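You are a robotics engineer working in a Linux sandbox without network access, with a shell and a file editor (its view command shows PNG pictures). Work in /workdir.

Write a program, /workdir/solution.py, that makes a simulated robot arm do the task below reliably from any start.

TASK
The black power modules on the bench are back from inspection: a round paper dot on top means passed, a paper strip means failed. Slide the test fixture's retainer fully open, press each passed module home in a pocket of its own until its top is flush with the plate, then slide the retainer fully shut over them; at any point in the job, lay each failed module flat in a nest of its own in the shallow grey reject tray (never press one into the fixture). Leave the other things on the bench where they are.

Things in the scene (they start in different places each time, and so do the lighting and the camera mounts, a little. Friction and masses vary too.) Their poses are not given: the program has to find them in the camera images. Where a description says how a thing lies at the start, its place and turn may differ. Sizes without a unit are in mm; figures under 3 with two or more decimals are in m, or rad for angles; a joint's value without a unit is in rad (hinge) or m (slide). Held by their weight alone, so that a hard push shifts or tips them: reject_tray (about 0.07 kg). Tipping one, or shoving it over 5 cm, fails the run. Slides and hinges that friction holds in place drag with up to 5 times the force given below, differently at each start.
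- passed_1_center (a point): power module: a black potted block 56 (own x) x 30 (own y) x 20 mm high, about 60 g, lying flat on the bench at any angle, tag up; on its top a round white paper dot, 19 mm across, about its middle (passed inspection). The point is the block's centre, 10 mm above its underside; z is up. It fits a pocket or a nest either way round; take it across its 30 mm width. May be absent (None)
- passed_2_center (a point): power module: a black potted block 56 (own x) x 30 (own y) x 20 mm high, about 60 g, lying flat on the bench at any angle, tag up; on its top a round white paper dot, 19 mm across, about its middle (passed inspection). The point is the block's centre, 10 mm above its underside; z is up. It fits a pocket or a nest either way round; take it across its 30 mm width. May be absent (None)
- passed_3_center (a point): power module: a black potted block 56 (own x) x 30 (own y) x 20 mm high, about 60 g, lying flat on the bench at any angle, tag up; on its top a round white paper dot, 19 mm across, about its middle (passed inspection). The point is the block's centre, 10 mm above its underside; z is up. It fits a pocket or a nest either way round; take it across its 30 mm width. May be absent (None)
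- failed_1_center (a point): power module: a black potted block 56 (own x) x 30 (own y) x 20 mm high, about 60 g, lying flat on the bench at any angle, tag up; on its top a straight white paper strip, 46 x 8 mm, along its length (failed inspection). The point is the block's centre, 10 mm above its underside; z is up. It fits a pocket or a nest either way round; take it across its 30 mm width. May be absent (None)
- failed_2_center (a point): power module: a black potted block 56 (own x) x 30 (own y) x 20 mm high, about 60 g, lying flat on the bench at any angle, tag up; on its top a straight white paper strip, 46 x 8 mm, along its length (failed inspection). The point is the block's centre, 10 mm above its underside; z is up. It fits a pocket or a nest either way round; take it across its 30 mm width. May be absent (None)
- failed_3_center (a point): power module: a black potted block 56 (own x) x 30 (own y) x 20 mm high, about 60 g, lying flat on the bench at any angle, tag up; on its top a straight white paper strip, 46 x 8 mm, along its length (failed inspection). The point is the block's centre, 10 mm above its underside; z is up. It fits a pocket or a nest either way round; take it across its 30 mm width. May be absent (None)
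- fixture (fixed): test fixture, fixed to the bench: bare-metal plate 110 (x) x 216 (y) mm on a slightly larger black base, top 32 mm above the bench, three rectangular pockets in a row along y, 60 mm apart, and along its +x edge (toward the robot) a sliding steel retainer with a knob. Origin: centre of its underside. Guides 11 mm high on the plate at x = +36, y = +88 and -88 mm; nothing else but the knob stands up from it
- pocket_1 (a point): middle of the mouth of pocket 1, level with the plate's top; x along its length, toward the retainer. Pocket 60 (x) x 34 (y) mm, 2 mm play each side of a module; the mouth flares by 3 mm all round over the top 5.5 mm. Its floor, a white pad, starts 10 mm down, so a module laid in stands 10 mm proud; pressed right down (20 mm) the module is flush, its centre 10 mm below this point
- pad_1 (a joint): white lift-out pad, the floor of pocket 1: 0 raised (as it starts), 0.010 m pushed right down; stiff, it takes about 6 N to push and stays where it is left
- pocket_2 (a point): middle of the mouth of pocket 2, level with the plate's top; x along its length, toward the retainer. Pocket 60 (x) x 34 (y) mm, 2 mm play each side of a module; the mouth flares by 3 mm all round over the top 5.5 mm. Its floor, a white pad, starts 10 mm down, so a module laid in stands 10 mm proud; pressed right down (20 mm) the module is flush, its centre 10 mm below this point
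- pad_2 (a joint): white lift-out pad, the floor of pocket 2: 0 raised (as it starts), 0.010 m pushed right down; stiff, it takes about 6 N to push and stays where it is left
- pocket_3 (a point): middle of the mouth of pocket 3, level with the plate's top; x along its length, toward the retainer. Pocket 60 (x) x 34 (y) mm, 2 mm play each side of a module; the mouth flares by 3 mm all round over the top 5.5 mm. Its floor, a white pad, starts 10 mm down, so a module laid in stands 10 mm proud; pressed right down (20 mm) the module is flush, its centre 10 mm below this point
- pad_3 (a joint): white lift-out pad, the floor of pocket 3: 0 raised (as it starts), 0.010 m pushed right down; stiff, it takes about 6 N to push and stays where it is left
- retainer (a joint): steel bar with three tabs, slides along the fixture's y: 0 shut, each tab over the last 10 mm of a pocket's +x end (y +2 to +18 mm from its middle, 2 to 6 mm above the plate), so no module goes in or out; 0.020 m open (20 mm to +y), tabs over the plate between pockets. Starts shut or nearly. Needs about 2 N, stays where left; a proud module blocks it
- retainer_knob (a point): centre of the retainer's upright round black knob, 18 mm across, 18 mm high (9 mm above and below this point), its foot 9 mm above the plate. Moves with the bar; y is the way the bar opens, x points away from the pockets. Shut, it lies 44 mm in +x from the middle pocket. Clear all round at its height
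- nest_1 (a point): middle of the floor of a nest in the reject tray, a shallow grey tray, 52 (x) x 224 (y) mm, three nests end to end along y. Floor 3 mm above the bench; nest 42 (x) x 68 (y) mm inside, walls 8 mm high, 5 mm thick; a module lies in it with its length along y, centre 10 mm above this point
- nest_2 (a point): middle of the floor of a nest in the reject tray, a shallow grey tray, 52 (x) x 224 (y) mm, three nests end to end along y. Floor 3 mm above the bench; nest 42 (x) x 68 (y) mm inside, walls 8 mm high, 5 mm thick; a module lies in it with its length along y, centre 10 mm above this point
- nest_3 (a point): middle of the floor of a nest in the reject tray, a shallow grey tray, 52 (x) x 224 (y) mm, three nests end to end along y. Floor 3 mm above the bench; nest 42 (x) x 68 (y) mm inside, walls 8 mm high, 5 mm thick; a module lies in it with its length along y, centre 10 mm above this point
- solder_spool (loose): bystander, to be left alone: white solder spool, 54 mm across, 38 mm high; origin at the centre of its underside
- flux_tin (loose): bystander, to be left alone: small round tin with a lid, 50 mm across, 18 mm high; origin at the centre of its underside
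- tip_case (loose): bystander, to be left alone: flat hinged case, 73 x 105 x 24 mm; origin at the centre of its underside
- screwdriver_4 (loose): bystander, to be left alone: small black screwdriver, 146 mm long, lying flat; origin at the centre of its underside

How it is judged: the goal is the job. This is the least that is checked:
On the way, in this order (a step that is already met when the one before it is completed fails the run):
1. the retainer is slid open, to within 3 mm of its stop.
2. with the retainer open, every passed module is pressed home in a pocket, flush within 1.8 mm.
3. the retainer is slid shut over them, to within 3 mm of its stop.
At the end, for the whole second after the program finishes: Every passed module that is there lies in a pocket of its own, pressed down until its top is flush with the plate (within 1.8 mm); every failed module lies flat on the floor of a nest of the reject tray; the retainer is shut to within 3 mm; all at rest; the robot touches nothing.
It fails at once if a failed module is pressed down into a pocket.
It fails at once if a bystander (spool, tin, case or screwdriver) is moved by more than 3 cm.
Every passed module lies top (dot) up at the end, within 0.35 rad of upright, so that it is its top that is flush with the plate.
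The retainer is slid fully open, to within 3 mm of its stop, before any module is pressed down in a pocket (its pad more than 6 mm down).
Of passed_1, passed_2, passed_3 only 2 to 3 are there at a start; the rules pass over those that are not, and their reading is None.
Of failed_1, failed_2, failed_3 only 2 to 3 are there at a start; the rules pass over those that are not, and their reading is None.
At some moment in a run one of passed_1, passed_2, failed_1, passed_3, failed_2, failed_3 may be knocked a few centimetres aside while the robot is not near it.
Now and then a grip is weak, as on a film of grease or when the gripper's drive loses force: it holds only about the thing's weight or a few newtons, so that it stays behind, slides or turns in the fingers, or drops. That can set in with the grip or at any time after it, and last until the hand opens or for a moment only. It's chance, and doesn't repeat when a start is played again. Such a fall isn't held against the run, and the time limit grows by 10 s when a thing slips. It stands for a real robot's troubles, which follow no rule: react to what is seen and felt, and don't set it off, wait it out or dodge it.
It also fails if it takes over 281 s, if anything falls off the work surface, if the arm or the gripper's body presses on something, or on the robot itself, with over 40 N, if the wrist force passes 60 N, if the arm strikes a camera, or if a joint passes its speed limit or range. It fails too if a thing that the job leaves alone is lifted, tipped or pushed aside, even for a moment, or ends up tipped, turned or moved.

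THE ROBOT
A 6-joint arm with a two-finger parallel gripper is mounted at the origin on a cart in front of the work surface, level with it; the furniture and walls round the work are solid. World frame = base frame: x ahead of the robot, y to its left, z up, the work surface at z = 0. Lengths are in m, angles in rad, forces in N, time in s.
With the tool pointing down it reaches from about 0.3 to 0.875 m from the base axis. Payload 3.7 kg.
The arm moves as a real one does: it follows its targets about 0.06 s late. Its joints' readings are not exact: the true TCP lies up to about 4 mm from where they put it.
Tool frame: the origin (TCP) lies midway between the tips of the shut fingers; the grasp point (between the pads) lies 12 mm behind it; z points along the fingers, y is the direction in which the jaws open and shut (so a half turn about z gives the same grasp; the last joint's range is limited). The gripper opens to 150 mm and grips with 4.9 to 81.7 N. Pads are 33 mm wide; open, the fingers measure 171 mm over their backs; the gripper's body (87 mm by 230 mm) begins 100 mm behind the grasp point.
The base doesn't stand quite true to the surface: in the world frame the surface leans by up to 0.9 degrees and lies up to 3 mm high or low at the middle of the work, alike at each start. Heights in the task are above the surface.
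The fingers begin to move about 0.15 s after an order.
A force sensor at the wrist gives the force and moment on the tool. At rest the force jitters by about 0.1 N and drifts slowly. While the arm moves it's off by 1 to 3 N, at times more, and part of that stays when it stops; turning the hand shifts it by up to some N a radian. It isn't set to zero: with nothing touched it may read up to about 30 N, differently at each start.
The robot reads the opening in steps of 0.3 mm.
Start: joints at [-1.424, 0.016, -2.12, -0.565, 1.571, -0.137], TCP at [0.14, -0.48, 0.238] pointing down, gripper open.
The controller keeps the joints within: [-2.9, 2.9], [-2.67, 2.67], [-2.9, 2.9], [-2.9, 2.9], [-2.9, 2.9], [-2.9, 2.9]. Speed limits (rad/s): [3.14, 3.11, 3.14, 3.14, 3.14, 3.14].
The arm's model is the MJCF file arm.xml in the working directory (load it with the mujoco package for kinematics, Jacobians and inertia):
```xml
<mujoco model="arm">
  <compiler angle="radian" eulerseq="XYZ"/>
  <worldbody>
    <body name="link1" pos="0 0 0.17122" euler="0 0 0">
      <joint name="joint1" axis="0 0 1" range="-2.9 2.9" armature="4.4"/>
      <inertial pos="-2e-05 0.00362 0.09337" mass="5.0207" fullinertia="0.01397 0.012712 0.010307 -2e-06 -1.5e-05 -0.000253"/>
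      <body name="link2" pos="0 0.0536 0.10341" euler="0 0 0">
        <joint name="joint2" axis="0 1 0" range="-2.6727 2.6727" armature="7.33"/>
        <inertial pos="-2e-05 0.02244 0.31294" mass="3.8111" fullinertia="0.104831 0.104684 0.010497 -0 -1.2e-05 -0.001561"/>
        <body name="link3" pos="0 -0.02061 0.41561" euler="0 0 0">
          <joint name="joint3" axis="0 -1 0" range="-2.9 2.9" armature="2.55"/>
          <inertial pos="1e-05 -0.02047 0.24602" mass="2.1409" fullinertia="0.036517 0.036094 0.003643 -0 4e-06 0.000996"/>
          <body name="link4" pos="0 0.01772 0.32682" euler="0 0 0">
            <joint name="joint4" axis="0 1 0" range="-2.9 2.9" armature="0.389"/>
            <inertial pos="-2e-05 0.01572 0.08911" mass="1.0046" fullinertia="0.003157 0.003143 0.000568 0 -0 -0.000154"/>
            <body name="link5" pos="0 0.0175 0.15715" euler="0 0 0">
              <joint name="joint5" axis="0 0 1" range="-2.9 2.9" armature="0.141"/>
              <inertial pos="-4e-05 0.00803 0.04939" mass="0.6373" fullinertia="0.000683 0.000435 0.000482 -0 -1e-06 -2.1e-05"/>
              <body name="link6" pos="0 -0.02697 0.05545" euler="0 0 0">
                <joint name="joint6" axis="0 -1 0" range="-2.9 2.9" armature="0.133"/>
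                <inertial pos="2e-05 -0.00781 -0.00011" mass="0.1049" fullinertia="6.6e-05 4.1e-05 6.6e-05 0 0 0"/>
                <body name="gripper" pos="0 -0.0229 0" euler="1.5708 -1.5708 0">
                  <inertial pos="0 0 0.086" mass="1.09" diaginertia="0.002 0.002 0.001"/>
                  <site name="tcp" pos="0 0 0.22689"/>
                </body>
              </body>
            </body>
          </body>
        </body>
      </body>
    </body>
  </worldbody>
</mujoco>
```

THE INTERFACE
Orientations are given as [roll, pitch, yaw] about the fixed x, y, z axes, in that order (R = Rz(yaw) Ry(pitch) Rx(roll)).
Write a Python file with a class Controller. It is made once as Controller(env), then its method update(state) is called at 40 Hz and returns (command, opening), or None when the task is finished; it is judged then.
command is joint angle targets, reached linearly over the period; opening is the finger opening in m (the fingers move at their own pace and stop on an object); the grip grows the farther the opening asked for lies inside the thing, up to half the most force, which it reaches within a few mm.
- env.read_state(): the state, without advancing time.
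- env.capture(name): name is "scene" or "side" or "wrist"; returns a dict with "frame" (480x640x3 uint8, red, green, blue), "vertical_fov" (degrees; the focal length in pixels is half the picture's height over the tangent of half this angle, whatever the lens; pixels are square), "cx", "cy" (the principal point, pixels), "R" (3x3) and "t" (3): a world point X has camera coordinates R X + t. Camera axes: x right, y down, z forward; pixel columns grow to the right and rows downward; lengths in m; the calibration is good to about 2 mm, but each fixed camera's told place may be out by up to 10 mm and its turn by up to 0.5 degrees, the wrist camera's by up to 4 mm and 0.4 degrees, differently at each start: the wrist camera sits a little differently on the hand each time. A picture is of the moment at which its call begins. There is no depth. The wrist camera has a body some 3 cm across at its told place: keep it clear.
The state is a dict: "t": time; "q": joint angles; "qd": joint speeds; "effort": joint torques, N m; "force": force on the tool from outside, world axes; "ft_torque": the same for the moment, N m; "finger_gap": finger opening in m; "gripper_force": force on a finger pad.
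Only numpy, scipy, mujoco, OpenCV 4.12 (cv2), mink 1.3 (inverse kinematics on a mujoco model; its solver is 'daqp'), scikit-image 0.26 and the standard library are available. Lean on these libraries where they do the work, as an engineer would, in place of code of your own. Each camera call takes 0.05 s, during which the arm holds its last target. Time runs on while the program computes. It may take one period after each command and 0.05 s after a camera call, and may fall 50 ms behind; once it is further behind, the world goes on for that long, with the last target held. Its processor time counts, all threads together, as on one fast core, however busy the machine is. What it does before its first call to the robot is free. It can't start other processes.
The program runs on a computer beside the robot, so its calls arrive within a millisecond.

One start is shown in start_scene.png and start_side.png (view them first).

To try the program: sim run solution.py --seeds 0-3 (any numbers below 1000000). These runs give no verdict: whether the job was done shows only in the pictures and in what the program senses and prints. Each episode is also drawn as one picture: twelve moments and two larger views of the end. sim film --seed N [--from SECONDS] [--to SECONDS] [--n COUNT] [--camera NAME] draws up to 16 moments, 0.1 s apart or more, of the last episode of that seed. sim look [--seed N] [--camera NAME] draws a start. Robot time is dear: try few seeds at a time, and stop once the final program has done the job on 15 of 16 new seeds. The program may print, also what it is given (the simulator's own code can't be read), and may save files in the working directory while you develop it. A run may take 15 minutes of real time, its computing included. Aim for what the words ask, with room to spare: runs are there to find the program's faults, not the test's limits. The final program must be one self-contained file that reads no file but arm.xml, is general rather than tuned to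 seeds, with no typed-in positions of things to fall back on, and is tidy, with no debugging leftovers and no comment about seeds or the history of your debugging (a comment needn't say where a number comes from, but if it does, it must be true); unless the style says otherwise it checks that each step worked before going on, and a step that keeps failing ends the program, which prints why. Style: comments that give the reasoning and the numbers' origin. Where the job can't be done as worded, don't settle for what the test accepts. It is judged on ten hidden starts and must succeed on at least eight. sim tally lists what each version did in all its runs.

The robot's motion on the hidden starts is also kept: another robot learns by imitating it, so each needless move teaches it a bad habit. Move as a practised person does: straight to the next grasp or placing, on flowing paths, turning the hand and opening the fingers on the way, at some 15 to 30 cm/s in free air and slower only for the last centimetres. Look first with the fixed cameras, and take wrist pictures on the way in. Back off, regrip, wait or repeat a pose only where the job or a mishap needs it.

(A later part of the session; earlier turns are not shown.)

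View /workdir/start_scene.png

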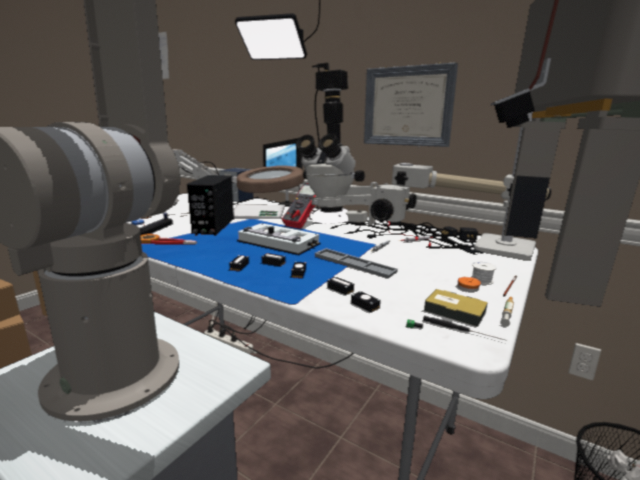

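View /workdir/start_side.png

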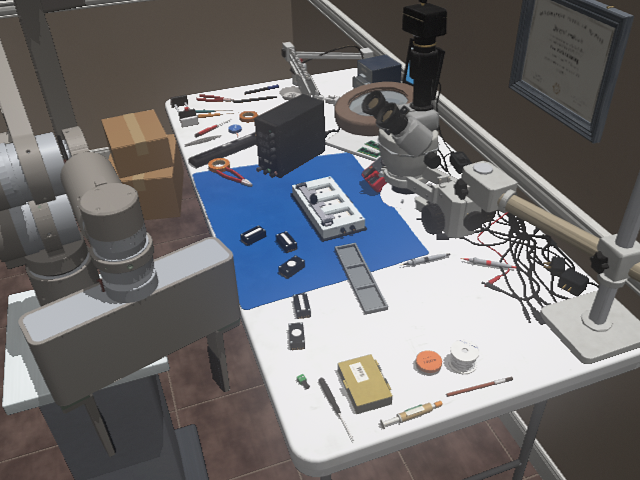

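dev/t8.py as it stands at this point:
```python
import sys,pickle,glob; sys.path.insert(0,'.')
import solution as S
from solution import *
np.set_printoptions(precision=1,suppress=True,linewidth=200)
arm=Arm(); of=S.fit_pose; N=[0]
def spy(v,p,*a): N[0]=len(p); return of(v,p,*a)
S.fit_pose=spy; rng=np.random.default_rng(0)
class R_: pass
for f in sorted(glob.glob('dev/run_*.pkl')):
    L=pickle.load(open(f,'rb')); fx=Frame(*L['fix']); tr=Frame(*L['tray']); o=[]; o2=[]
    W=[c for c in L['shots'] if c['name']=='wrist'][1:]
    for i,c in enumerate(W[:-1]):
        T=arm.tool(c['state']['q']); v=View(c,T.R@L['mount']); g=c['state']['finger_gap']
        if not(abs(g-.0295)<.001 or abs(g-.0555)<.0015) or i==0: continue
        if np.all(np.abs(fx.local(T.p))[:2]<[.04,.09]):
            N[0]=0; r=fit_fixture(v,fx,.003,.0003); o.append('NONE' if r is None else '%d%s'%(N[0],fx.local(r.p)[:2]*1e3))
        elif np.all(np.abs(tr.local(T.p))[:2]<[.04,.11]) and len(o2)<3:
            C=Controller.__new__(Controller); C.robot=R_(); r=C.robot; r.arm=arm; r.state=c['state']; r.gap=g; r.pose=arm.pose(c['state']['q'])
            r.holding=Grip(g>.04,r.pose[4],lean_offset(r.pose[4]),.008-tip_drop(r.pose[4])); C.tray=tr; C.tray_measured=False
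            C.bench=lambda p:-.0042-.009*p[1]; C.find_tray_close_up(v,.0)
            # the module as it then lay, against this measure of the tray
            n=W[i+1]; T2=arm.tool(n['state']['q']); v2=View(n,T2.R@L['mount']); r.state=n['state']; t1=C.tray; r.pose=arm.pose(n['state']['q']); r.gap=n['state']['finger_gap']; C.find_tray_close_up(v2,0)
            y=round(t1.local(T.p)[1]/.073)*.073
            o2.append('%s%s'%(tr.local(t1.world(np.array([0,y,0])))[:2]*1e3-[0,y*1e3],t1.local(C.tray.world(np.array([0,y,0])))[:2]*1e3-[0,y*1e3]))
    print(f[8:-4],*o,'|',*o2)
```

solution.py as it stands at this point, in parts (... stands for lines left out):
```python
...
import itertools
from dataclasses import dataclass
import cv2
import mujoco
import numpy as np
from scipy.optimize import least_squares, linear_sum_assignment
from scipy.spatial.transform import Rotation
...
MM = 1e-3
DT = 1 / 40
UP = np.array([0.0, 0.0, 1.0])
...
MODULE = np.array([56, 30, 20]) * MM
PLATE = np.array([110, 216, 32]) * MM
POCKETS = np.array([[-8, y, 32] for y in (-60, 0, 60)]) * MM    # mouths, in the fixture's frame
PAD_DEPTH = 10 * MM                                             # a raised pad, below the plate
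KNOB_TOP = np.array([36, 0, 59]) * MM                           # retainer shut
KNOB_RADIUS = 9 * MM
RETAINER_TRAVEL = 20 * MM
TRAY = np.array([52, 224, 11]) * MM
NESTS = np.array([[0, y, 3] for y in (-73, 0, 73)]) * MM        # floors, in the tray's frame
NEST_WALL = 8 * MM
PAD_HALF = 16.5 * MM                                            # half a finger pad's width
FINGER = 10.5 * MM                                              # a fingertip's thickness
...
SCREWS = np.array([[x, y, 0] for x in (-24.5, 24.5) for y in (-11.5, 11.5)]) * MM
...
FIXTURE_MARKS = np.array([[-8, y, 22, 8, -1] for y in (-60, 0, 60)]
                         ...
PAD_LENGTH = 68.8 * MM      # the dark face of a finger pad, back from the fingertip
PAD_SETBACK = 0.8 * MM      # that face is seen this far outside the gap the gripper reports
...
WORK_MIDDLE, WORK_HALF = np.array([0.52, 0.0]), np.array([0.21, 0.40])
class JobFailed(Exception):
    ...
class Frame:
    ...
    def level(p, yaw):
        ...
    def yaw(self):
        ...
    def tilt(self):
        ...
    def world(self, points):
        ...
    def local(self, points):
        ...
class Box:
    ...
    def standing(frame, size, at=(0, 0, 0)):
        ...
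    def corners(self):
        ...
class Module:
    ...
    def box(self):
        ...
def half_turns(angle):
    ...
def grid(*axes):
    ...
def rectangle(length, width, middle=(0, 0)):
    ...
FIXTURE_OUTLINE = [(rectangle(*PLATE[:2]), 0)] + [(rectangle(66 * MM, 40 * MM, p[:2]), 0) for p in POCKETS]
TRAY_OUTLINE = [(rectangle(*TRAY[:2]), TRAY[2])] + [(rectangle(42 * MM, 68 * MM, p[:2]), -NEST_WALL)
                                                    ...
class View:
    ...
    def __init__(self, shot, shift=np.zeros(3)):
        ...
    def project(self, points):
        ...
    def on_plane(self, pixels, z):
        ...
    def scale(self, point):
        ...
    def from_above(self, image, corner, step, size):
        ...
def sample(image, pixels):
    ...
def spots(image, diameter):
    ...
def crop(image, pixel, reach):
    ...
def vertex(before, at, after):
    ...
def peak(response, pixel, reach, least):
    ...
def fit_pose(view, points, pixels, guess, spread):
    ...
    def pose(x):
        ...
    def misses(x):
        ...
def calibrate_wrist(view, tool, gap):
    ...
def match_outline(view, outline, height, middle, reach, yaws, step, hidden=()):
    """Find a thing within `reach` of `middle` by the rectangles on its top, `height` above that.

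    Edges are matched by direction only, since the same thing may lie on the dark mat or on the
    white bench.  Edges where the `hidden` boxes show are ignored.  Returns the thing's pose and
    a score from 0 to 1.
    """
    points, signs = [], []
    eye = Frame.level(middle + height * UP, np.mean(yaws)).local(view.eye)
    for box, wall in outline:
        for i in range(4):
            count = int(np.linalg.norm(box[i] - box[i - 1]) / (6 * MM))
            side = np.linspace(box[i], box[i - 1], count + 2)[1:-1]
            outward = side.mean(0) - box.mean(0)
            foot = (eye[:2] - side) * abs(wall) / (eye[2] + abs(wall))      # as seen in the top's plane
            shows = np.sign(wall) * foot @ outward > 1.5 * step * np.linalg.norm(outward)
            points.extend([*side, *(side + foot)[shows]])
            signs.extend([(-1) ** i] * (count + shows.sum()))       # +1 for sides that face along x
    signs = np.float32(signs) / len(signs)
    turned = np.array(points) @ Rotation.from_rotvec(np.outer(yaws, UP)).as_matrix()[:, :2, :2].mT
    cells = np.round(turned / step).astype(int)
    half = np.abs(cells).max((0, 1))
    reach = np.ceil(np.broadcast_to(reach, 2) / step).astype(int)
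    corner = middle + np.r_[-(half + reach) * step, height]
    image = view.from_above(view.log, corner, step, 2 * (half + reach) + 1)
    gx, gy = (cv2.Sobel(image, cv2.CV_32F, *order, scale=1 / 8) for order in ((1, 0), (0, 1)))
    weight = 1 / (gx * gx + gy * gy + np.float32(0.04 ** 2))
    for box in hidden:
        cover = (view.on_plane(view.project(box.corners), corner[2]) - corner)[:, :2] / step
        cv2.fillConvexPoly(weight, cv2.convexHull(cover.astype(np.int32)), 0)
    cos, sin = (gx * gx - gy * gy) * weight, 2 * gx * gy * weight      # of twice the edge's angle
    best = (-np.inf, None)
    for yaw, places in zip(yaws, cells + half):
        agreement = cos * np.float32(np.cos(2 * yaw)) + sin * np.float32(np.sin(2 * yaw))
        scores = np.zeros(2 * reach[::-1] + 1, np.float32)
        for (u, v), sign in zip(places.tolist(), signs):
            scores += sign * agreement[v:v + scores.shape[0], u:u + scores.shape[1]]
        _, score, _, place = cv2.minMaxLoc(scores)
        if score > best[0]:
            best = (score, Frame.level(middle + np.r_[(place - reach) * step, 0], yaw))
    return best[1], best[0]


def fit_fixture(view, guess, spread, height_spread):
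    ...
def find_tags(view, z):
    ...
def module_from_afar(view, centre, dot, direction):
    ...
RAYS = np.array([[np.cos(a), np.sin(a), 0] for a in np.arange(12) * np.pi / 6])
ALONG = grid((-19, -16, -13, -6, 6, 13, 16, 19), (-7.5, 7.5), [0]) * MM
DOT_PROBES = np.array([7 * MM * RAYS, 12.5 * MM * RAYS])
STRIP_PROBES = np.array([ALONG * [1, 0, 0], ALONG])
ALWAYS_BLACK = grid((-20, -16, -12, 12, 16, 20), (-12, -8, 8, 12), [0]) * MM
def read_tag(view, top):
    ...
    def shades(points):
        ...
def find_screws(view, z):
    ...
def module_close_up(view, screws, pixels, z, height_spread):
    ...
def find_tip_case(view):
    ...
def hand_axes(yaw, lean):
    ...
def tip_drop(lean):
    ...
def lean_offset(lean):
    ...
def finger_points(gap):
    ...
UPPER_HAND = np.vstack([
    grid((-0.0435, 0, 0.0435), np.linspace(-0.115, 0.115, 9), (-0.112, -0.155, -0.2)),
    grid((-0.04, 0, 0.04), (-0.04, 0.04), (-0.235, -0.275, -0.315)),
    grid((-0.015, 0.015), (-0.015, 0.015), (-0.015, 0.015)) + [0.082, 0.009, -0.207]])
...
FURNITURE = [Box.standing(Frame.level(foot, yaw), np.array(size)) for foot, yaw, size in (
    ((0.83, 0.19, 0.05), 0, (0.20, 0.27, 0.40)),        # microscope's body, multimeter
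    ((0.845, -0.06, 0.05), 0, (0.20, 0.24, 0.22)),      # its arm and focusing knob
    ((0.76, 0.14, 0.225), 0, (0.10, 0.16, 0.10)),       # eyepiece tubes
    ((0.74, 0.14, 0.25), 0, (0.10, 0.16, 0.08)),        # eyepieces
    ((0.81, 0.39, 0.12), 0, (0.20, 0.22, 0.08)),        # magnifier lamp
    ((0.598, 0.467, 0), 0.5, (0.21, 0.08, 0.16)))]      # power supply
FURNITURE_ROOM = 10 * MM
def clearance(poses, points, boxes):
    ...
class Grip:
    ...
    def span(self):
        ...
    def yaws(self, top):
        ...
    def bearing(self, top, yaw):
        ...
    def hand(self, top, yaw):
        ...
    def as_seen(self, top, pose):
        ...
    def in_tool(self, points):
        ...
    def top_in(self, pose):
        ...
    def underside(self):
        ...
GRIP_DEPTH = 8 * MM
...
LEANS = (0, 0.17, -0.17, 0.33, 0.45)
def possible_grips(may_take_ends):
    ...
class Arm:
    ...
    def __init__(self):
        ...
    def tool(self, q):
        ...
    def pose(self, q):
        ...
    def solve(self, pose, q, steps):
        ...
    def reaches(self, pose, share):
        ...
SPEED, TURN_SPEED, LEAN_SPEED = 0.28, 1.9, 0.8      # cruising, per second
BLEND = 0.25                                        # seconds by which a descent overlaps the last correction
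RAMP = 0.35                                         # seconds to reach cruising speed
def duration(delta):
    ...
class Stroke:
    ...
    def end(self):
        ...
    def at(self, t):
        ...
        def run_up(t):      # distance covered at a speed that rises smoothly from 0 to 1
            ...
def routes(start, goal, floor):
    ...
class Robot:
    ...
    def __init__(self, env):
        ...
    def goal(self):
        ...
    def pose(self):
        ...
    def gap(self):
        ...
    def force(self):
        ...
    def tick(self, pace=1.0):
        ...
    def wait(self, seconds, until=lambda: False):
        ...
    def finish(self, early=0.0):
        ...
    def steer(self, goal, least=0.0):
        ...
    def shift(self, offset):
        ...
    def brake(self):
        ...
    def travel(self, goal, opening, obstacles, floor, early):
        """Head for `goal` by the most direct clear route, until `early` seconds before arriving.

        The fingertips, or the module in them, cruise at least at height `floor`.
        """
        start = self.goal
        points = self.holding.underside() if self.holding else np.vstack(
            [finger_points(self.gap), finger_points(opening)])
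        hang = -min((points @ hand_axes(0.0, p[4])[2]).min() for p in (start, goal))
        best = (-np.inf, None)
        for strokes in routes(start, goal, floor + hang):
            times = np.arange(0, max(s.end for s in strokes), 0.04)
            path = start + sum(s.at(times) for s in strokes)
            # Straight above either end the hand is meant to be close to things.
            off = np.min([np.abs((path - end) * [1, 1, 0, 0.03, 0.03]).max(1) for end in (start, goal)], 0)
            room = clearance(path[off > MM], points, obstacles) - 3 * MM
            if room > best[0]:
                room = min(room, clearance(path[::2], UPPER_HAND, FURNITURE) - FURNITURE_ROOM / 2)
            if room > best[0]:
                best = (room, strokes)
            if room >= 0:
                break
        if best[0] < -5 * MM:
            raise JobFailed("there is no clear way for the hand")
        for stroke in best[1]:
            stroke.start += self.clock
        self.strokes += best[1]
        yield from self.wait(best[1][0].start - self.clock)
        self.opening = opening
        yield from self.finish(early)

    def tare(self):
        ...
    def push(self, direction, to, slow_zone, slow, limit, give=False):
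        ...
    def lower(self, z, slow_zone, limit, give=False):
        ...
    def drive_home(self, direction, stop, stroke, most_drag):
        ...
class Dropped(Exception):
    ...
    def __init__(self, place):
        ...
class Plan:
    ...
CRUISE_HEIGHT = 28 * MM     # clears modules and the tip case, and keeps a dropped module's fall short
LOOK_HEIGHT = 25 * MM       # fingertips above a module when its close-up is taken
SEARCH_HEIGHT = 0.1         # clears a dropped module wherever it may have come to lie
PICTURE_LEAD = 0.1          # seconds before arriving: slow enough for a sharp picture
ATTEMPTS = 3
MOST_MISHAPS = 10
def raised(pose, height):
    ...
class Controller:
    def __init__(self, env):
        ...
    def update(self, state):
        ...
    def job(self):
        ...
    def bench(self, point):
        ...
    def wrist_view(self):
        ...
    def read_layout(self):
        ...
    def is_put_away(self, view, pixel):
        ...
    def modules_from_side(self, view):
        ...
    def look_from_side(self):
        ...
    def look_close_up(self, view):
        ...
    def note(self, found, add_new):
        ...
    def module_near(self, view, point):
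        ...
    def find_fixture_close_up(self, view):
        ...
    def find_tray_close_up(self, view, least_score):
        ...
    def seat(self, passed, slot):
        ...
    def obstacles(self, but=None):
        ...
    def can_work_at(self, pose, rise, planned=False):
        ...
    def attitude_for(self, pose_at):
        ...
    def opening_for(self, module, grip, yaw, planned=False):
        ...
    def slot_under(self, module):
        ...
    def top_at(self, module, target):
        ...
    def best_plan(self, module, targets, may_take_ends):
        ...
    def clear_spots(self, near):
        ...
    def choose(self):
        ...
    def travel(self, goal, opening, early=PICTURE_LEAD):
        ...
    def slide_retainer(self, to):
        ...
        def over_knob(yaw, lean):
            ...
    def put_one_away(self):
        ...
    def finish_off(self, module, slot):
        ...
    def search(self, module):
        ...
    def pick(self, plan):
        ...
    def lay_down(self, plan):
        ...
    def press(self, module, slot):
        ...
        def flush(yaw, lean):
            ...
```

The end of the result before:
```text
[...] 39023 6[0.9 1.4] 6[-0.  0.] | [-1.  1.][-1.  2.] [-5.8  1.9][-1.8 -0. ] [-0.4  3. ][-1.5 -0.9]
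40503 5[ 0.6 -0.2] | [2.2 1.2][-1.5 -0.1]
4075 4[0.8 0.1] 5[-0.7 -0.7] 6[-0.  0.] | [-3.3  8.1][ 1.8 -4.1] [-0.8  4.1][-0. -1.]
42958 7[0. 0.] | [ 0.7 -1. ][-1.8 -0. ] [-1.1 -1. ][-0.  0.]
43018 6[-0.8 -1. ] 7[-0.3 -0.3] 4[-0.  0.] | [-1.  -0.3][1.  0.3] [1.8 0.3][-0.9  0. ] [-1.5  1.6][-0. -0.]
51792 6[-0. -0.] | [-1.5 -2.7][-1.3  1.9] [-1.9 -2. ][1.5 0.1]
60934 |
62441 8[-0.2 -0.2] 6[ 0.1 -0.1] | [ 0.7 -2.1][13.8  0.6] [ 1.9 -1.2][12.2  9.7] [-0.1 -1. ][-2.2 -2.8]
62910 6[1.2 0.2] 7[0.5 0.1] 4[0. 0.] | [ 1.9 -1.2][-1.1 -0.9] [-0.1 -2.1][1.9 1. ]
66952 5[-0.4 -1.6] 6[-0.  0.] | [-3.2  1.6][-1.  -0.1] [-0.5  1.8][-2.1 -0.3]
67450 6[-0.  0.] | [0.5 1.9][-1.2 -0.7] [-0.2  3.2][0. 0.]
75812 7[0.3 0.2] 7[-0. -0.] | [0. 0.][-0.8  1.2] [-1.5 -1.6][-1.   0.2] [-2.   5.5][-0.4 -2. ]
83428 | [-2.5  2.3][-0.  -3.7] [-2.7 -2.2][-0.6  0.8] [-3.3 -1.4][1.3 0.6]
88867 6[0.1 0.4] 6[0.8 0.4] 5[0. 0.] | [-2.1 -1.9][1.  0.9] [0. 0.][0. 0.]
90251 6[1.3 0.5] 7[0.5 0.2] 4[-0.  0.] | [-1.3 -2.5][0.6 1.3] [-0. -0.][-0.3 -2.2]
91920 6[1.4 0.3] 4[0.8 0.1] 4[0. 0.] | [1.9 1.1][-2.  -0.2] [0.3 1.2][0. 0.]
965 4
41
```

```bash
cd /workdir; python - <<'E'
s=open('dev/t8.py').read()
s=s.replace("            # the module","""            if f[8:-4] in('4075','39023','75812','23654','83428'):
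                im=cv2.resize(((v.rgb[60:400,100:540]/255.)**.55*255).astype('u1'),None,fx=1.45,fy=1.45,interpolation=cv2.INTER_CUBIC)
                for q,_ in TRAY_OUTLINE:
                    for p in np.vstack([np.linspace(q[k],q[k-1],12) for k in range(4)]): cv2.circle(im,tuple(((v.project(C.tray.world(np.r_[p,.011]))-[100,60]+.15)*1.45).round().astype(int)),1,(255,0,0),-1)
                cv2.putText(im,f[8:-4],(5,20),0,.7,(255,0,0),2); IM.append(im)
            # the module""").replace("class R_: pass","class R_: pass\nIM=[]")
s=s.replace("for f in sorted(glob.glob('dev/run_*.pkl')):","for f in [f'dev/run_{k}.pkl' for k in ('4075','39023','75812','23654','83428')]:")
s+="IM=IM[:12];cv2.imwrite('dev/m.png',np.vstack([np.hstack(IM[i:i+3]) for i in range(0,12,3)])[...,::-1])\n"
open('dev/t9.py','w').write(s)
E
python dev/t9.py
```

View /workdir/dev/m.png

```text
4075 4[0.8 0.1] 5[-0.7 -0.7] 6[-0.  0.] | [-3.3  8.1][ 1.8 -4.1] [-0.8  4.1][-0. -1.]
39023 6[0.9 1.4] 6[-0.  0.] | [-1.  1.][-1.  2.] [-5.8  1.9][-1.8 -0. ] [-0.4  3. ][-1.5 -0.9]
75812 7[0.3 0.2] 7[-0. -0.] | [0. 0.][-0.8  1.2] [-1.5 -1.6][-1.   0.2] [-2.   5.5][-0.4 -2. ]
23654 6[0.8 0.4] 7[0.4 0.2] 4[0. 0.] | [0. 0.][-1.  -0.3] [0.8 4.1][ 0.3 -5.1]
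83428 | [-2.5  2.3][-0.  -3.7] [-2.7 -2.2][-0.6  0.8] [-3.3 -1.4][1.3 0.6]
```

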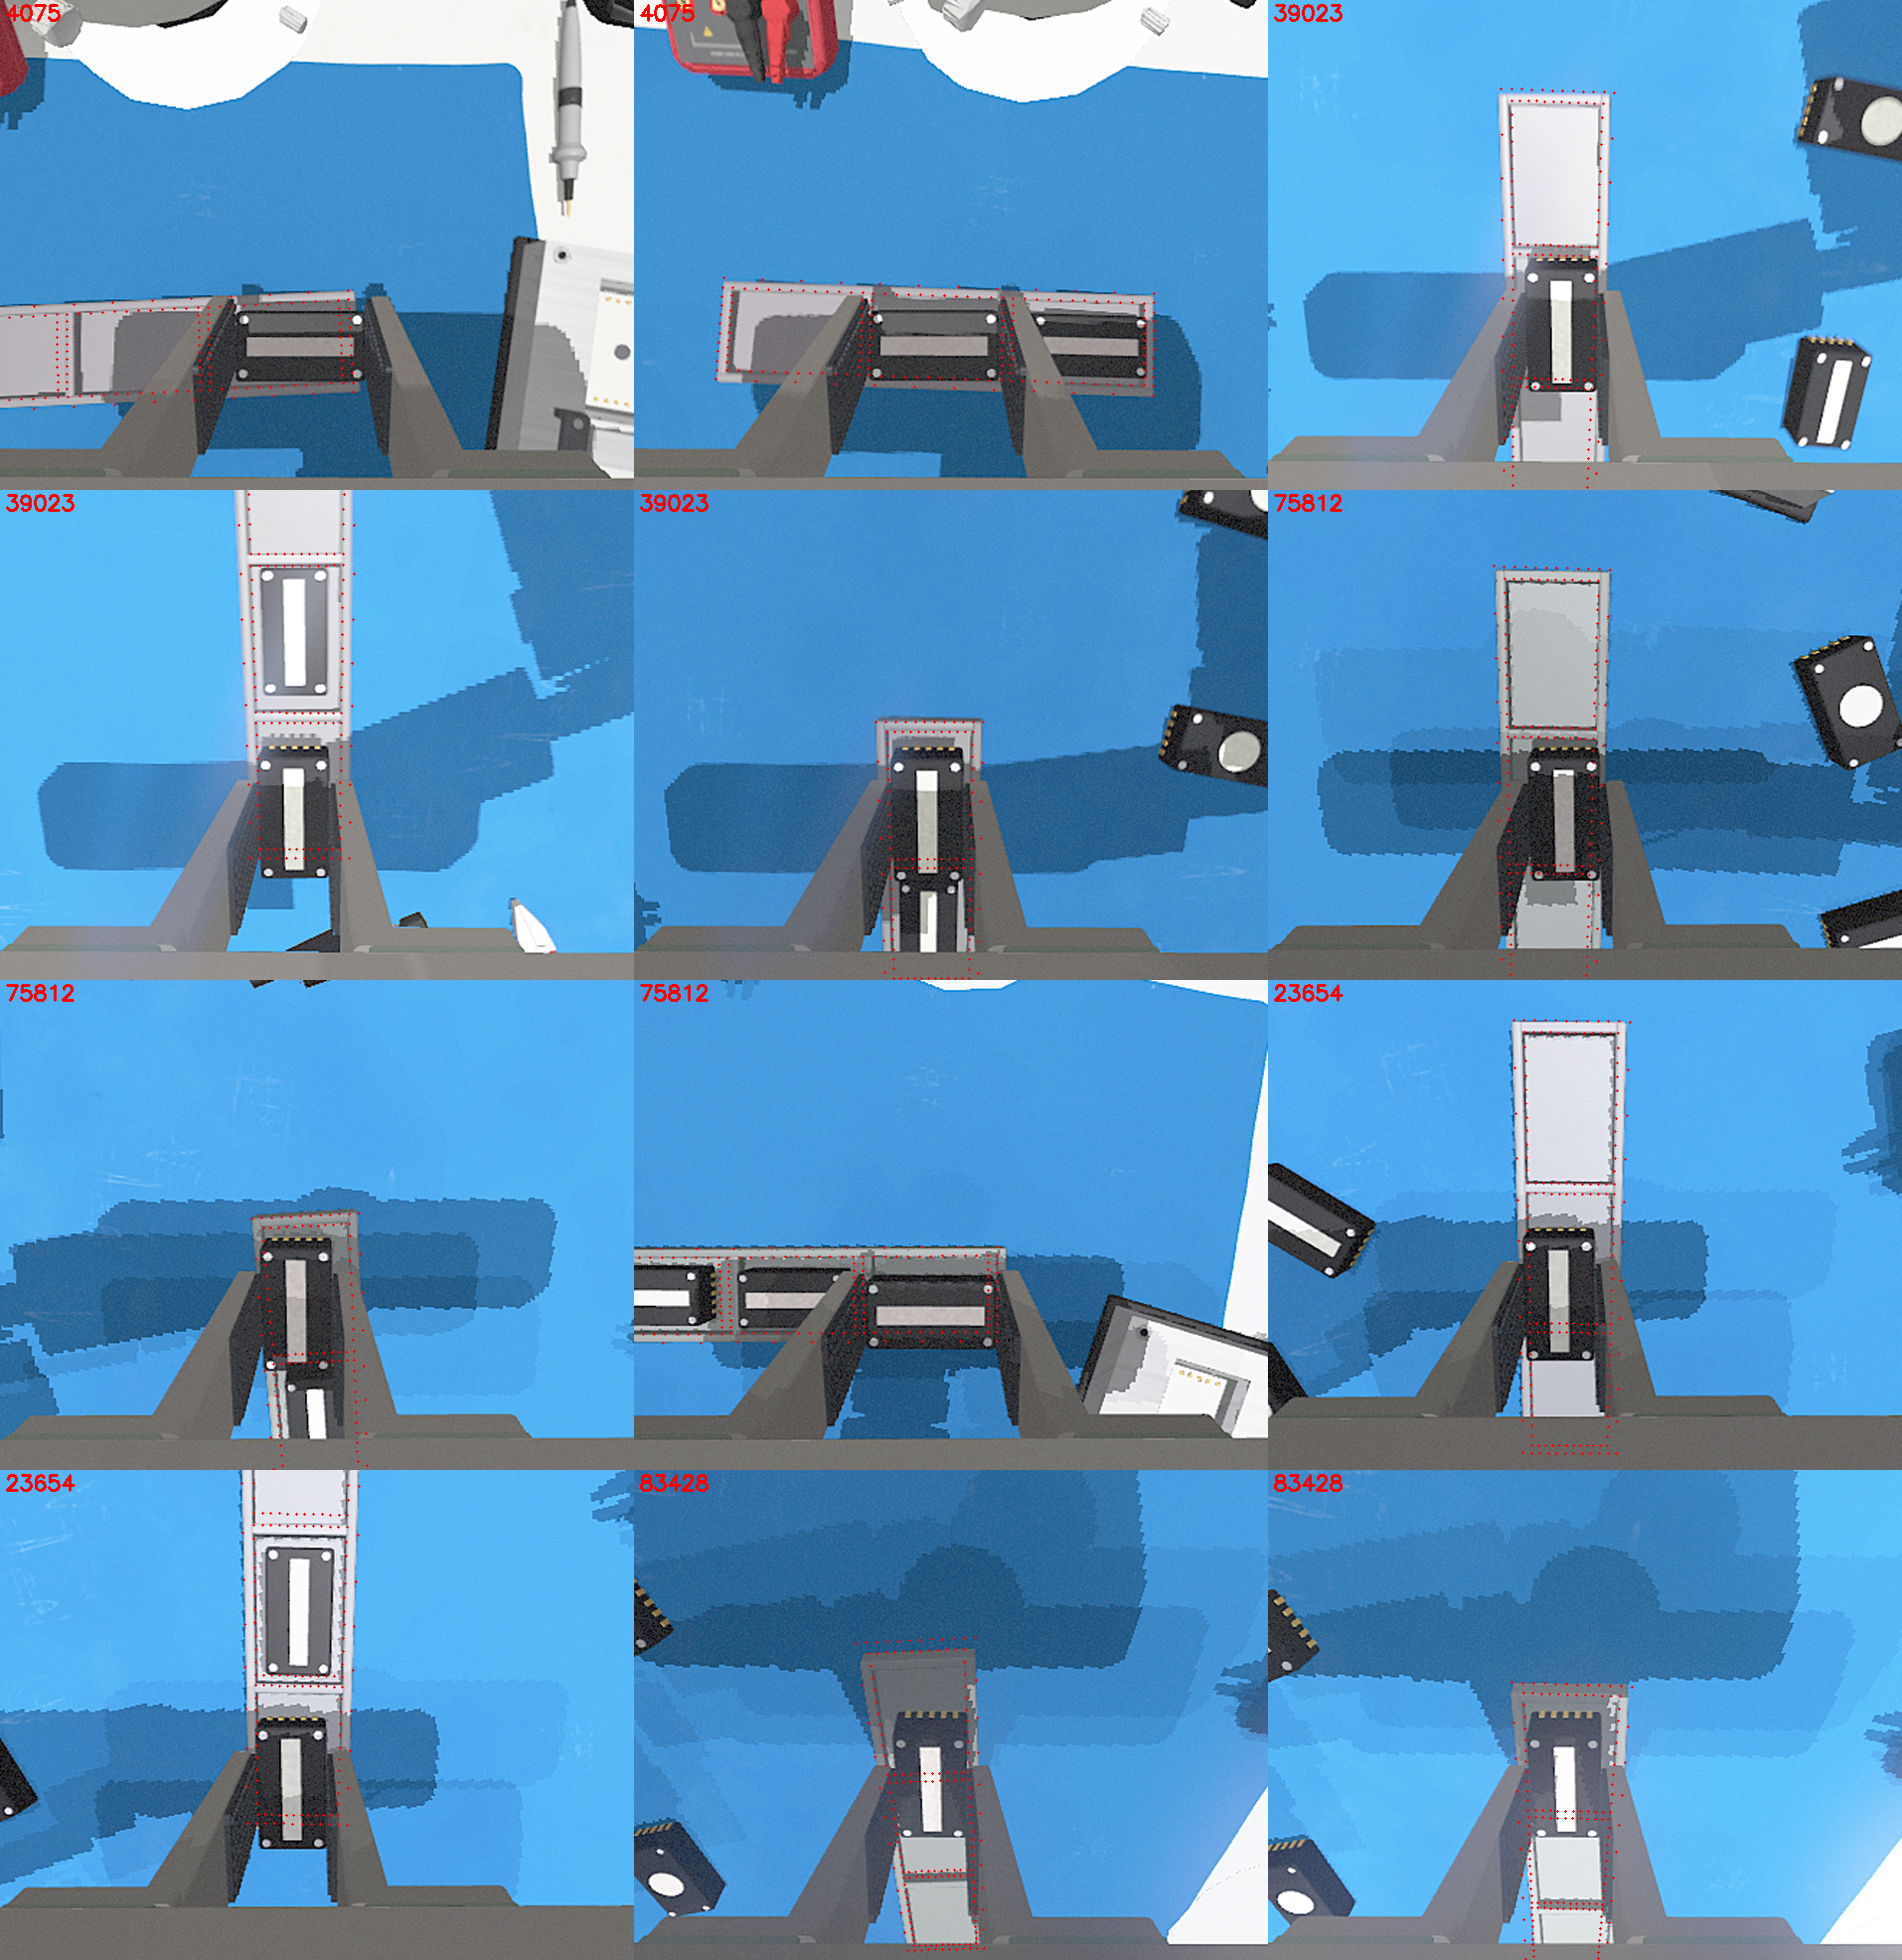

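```bash
cd /workdir; cat > dev/t10.py <<'E'
import sys,pickle,glob,inspect; sys.path.insert(0,'.')
import solution as S
from solution import *
np.set_printoptions(precision=1,suppress=True,linewidth=200)
arm=Arm(); D=[]
class R_: pass
for f in sorted(glob.glob('dev/run_*.pkl')):
    L=pickle.load(open(f,'rb')); tr=Frame(*L['tray']); W=[c for c in L['shots'] if c['name']=='wrist'][1:]; n=0
    for i,c in enumerate(W[:-1]):
        T=arm.tool(c['state']['q']); g=c['state']['finger_gap']
        if (abs(g-.0295)<.001 or abs(g-.0555)<.0015) and i and np.all(np.abs(tr.local(T.p))[:2]<[.02,.1]) and n<3 and .002<W[i+1]['state']['finger_gap']-g<.007:
            n+=1; D.append((f,tr,L['mount'],c,W[i+1]))
src=inspect.getsource(S.match_outline)
def meas(tr,mount,c,dz):
    T=arm.tool(c['state']['q']); v=View(c,T.R@mount); g=c['state']['finger_gap']
    C=Controller.__new__(Controller); C.robot=r=R_(); r.arm=arm; r.state=c['state']; r.gap=g; r.pose=arm.pose(c['state']['q'])
    r.holding=Grip(g>.045,r.pose[4],lean_offset(r.pose[4]),.008-tip_drop(r.pose[4])); C.tray=tr; C.tray_measured=True
    C.bench=lambda p:-.0042-.009*p[1]+dz; C.find_tray_close_up(v,.0); y=round(tr.local(T.p)[1]/.073)*.073
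    return tr.local(C.tray.world(np.array([0,y,0])))[:2]*1e3
for blur,eps,dz in [(0,.04,0),(1,.04,0),(1.6,.04,0),(1,.1,0),(1,.02,0),(1,.04,-.002),(1,.04,.002),(1,.04,-.004)]:
    t=src.replace("0.04 ** 2",f"{eps} ** 2").replace("    best = (-np.inf",(f"    cos,sin=[cv2.GaussianBlur(a,(0,0),{blur}) for a in (cos,sin)]\n" if blur else "")+"    best = (-np.inf").replace("    return best[1], best[0]","    SC.append(best[0]); return best[1], best[0]")
    S.SC=[]; exec(t,S.__dict__)
    E=np.array([meas(tr,m,a,dz)-meas(tr,m,b,dz) for f,tr,m,a,b in D])
    print(blur,eps,dz,len(E),'rms',np.sqrt((E**2).mean(0)),'max',abs(E).max(0),'n>3',(abs(E)>3).sum(0),'score %.3f min %.3f'%(np.mean(S.SC),np.min(S.SC)))
E
python dev/t10.py
```

```text
0 0.04 0 50 rms [1.2 1.6] max [5.1 5.1] n>3 [1 5] score 0.304 min 0.050
1 0.04 0 50 rms [1.  1.2] max [3.1 5.1] n>3 [1 3] score 0.258 min 0.031
1.6 0.04 0 50 rms [0.9 1.2] max [2.7 7.4] n>3 [0 1] score 0.229 min 0.023
1 0.1 0 50 rms [0.9 0.7] max [2.9 2.2] n>3 [0 0] score 0.219 min 0.025
1 0.02 0 50 rms [1. 1.] max [2.9 3.2] n>3 [0 2] score 0.272 min 0.034
1 0.04 -0.002 50 rms [1.  0.6] max [2.9 1.2] n>3 [0 0] score 0.262 min 0.032
1 0.04 0.002 50 rms [0.9 1. ] max [2.9 3.9] n>3 [0 1] score 0.252 min 0.028
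1 0.04 -0.004 50 rms [0.9 0.9] max [3.1 3. ] n>3 [1 0] score 0.263 min 0.032
```

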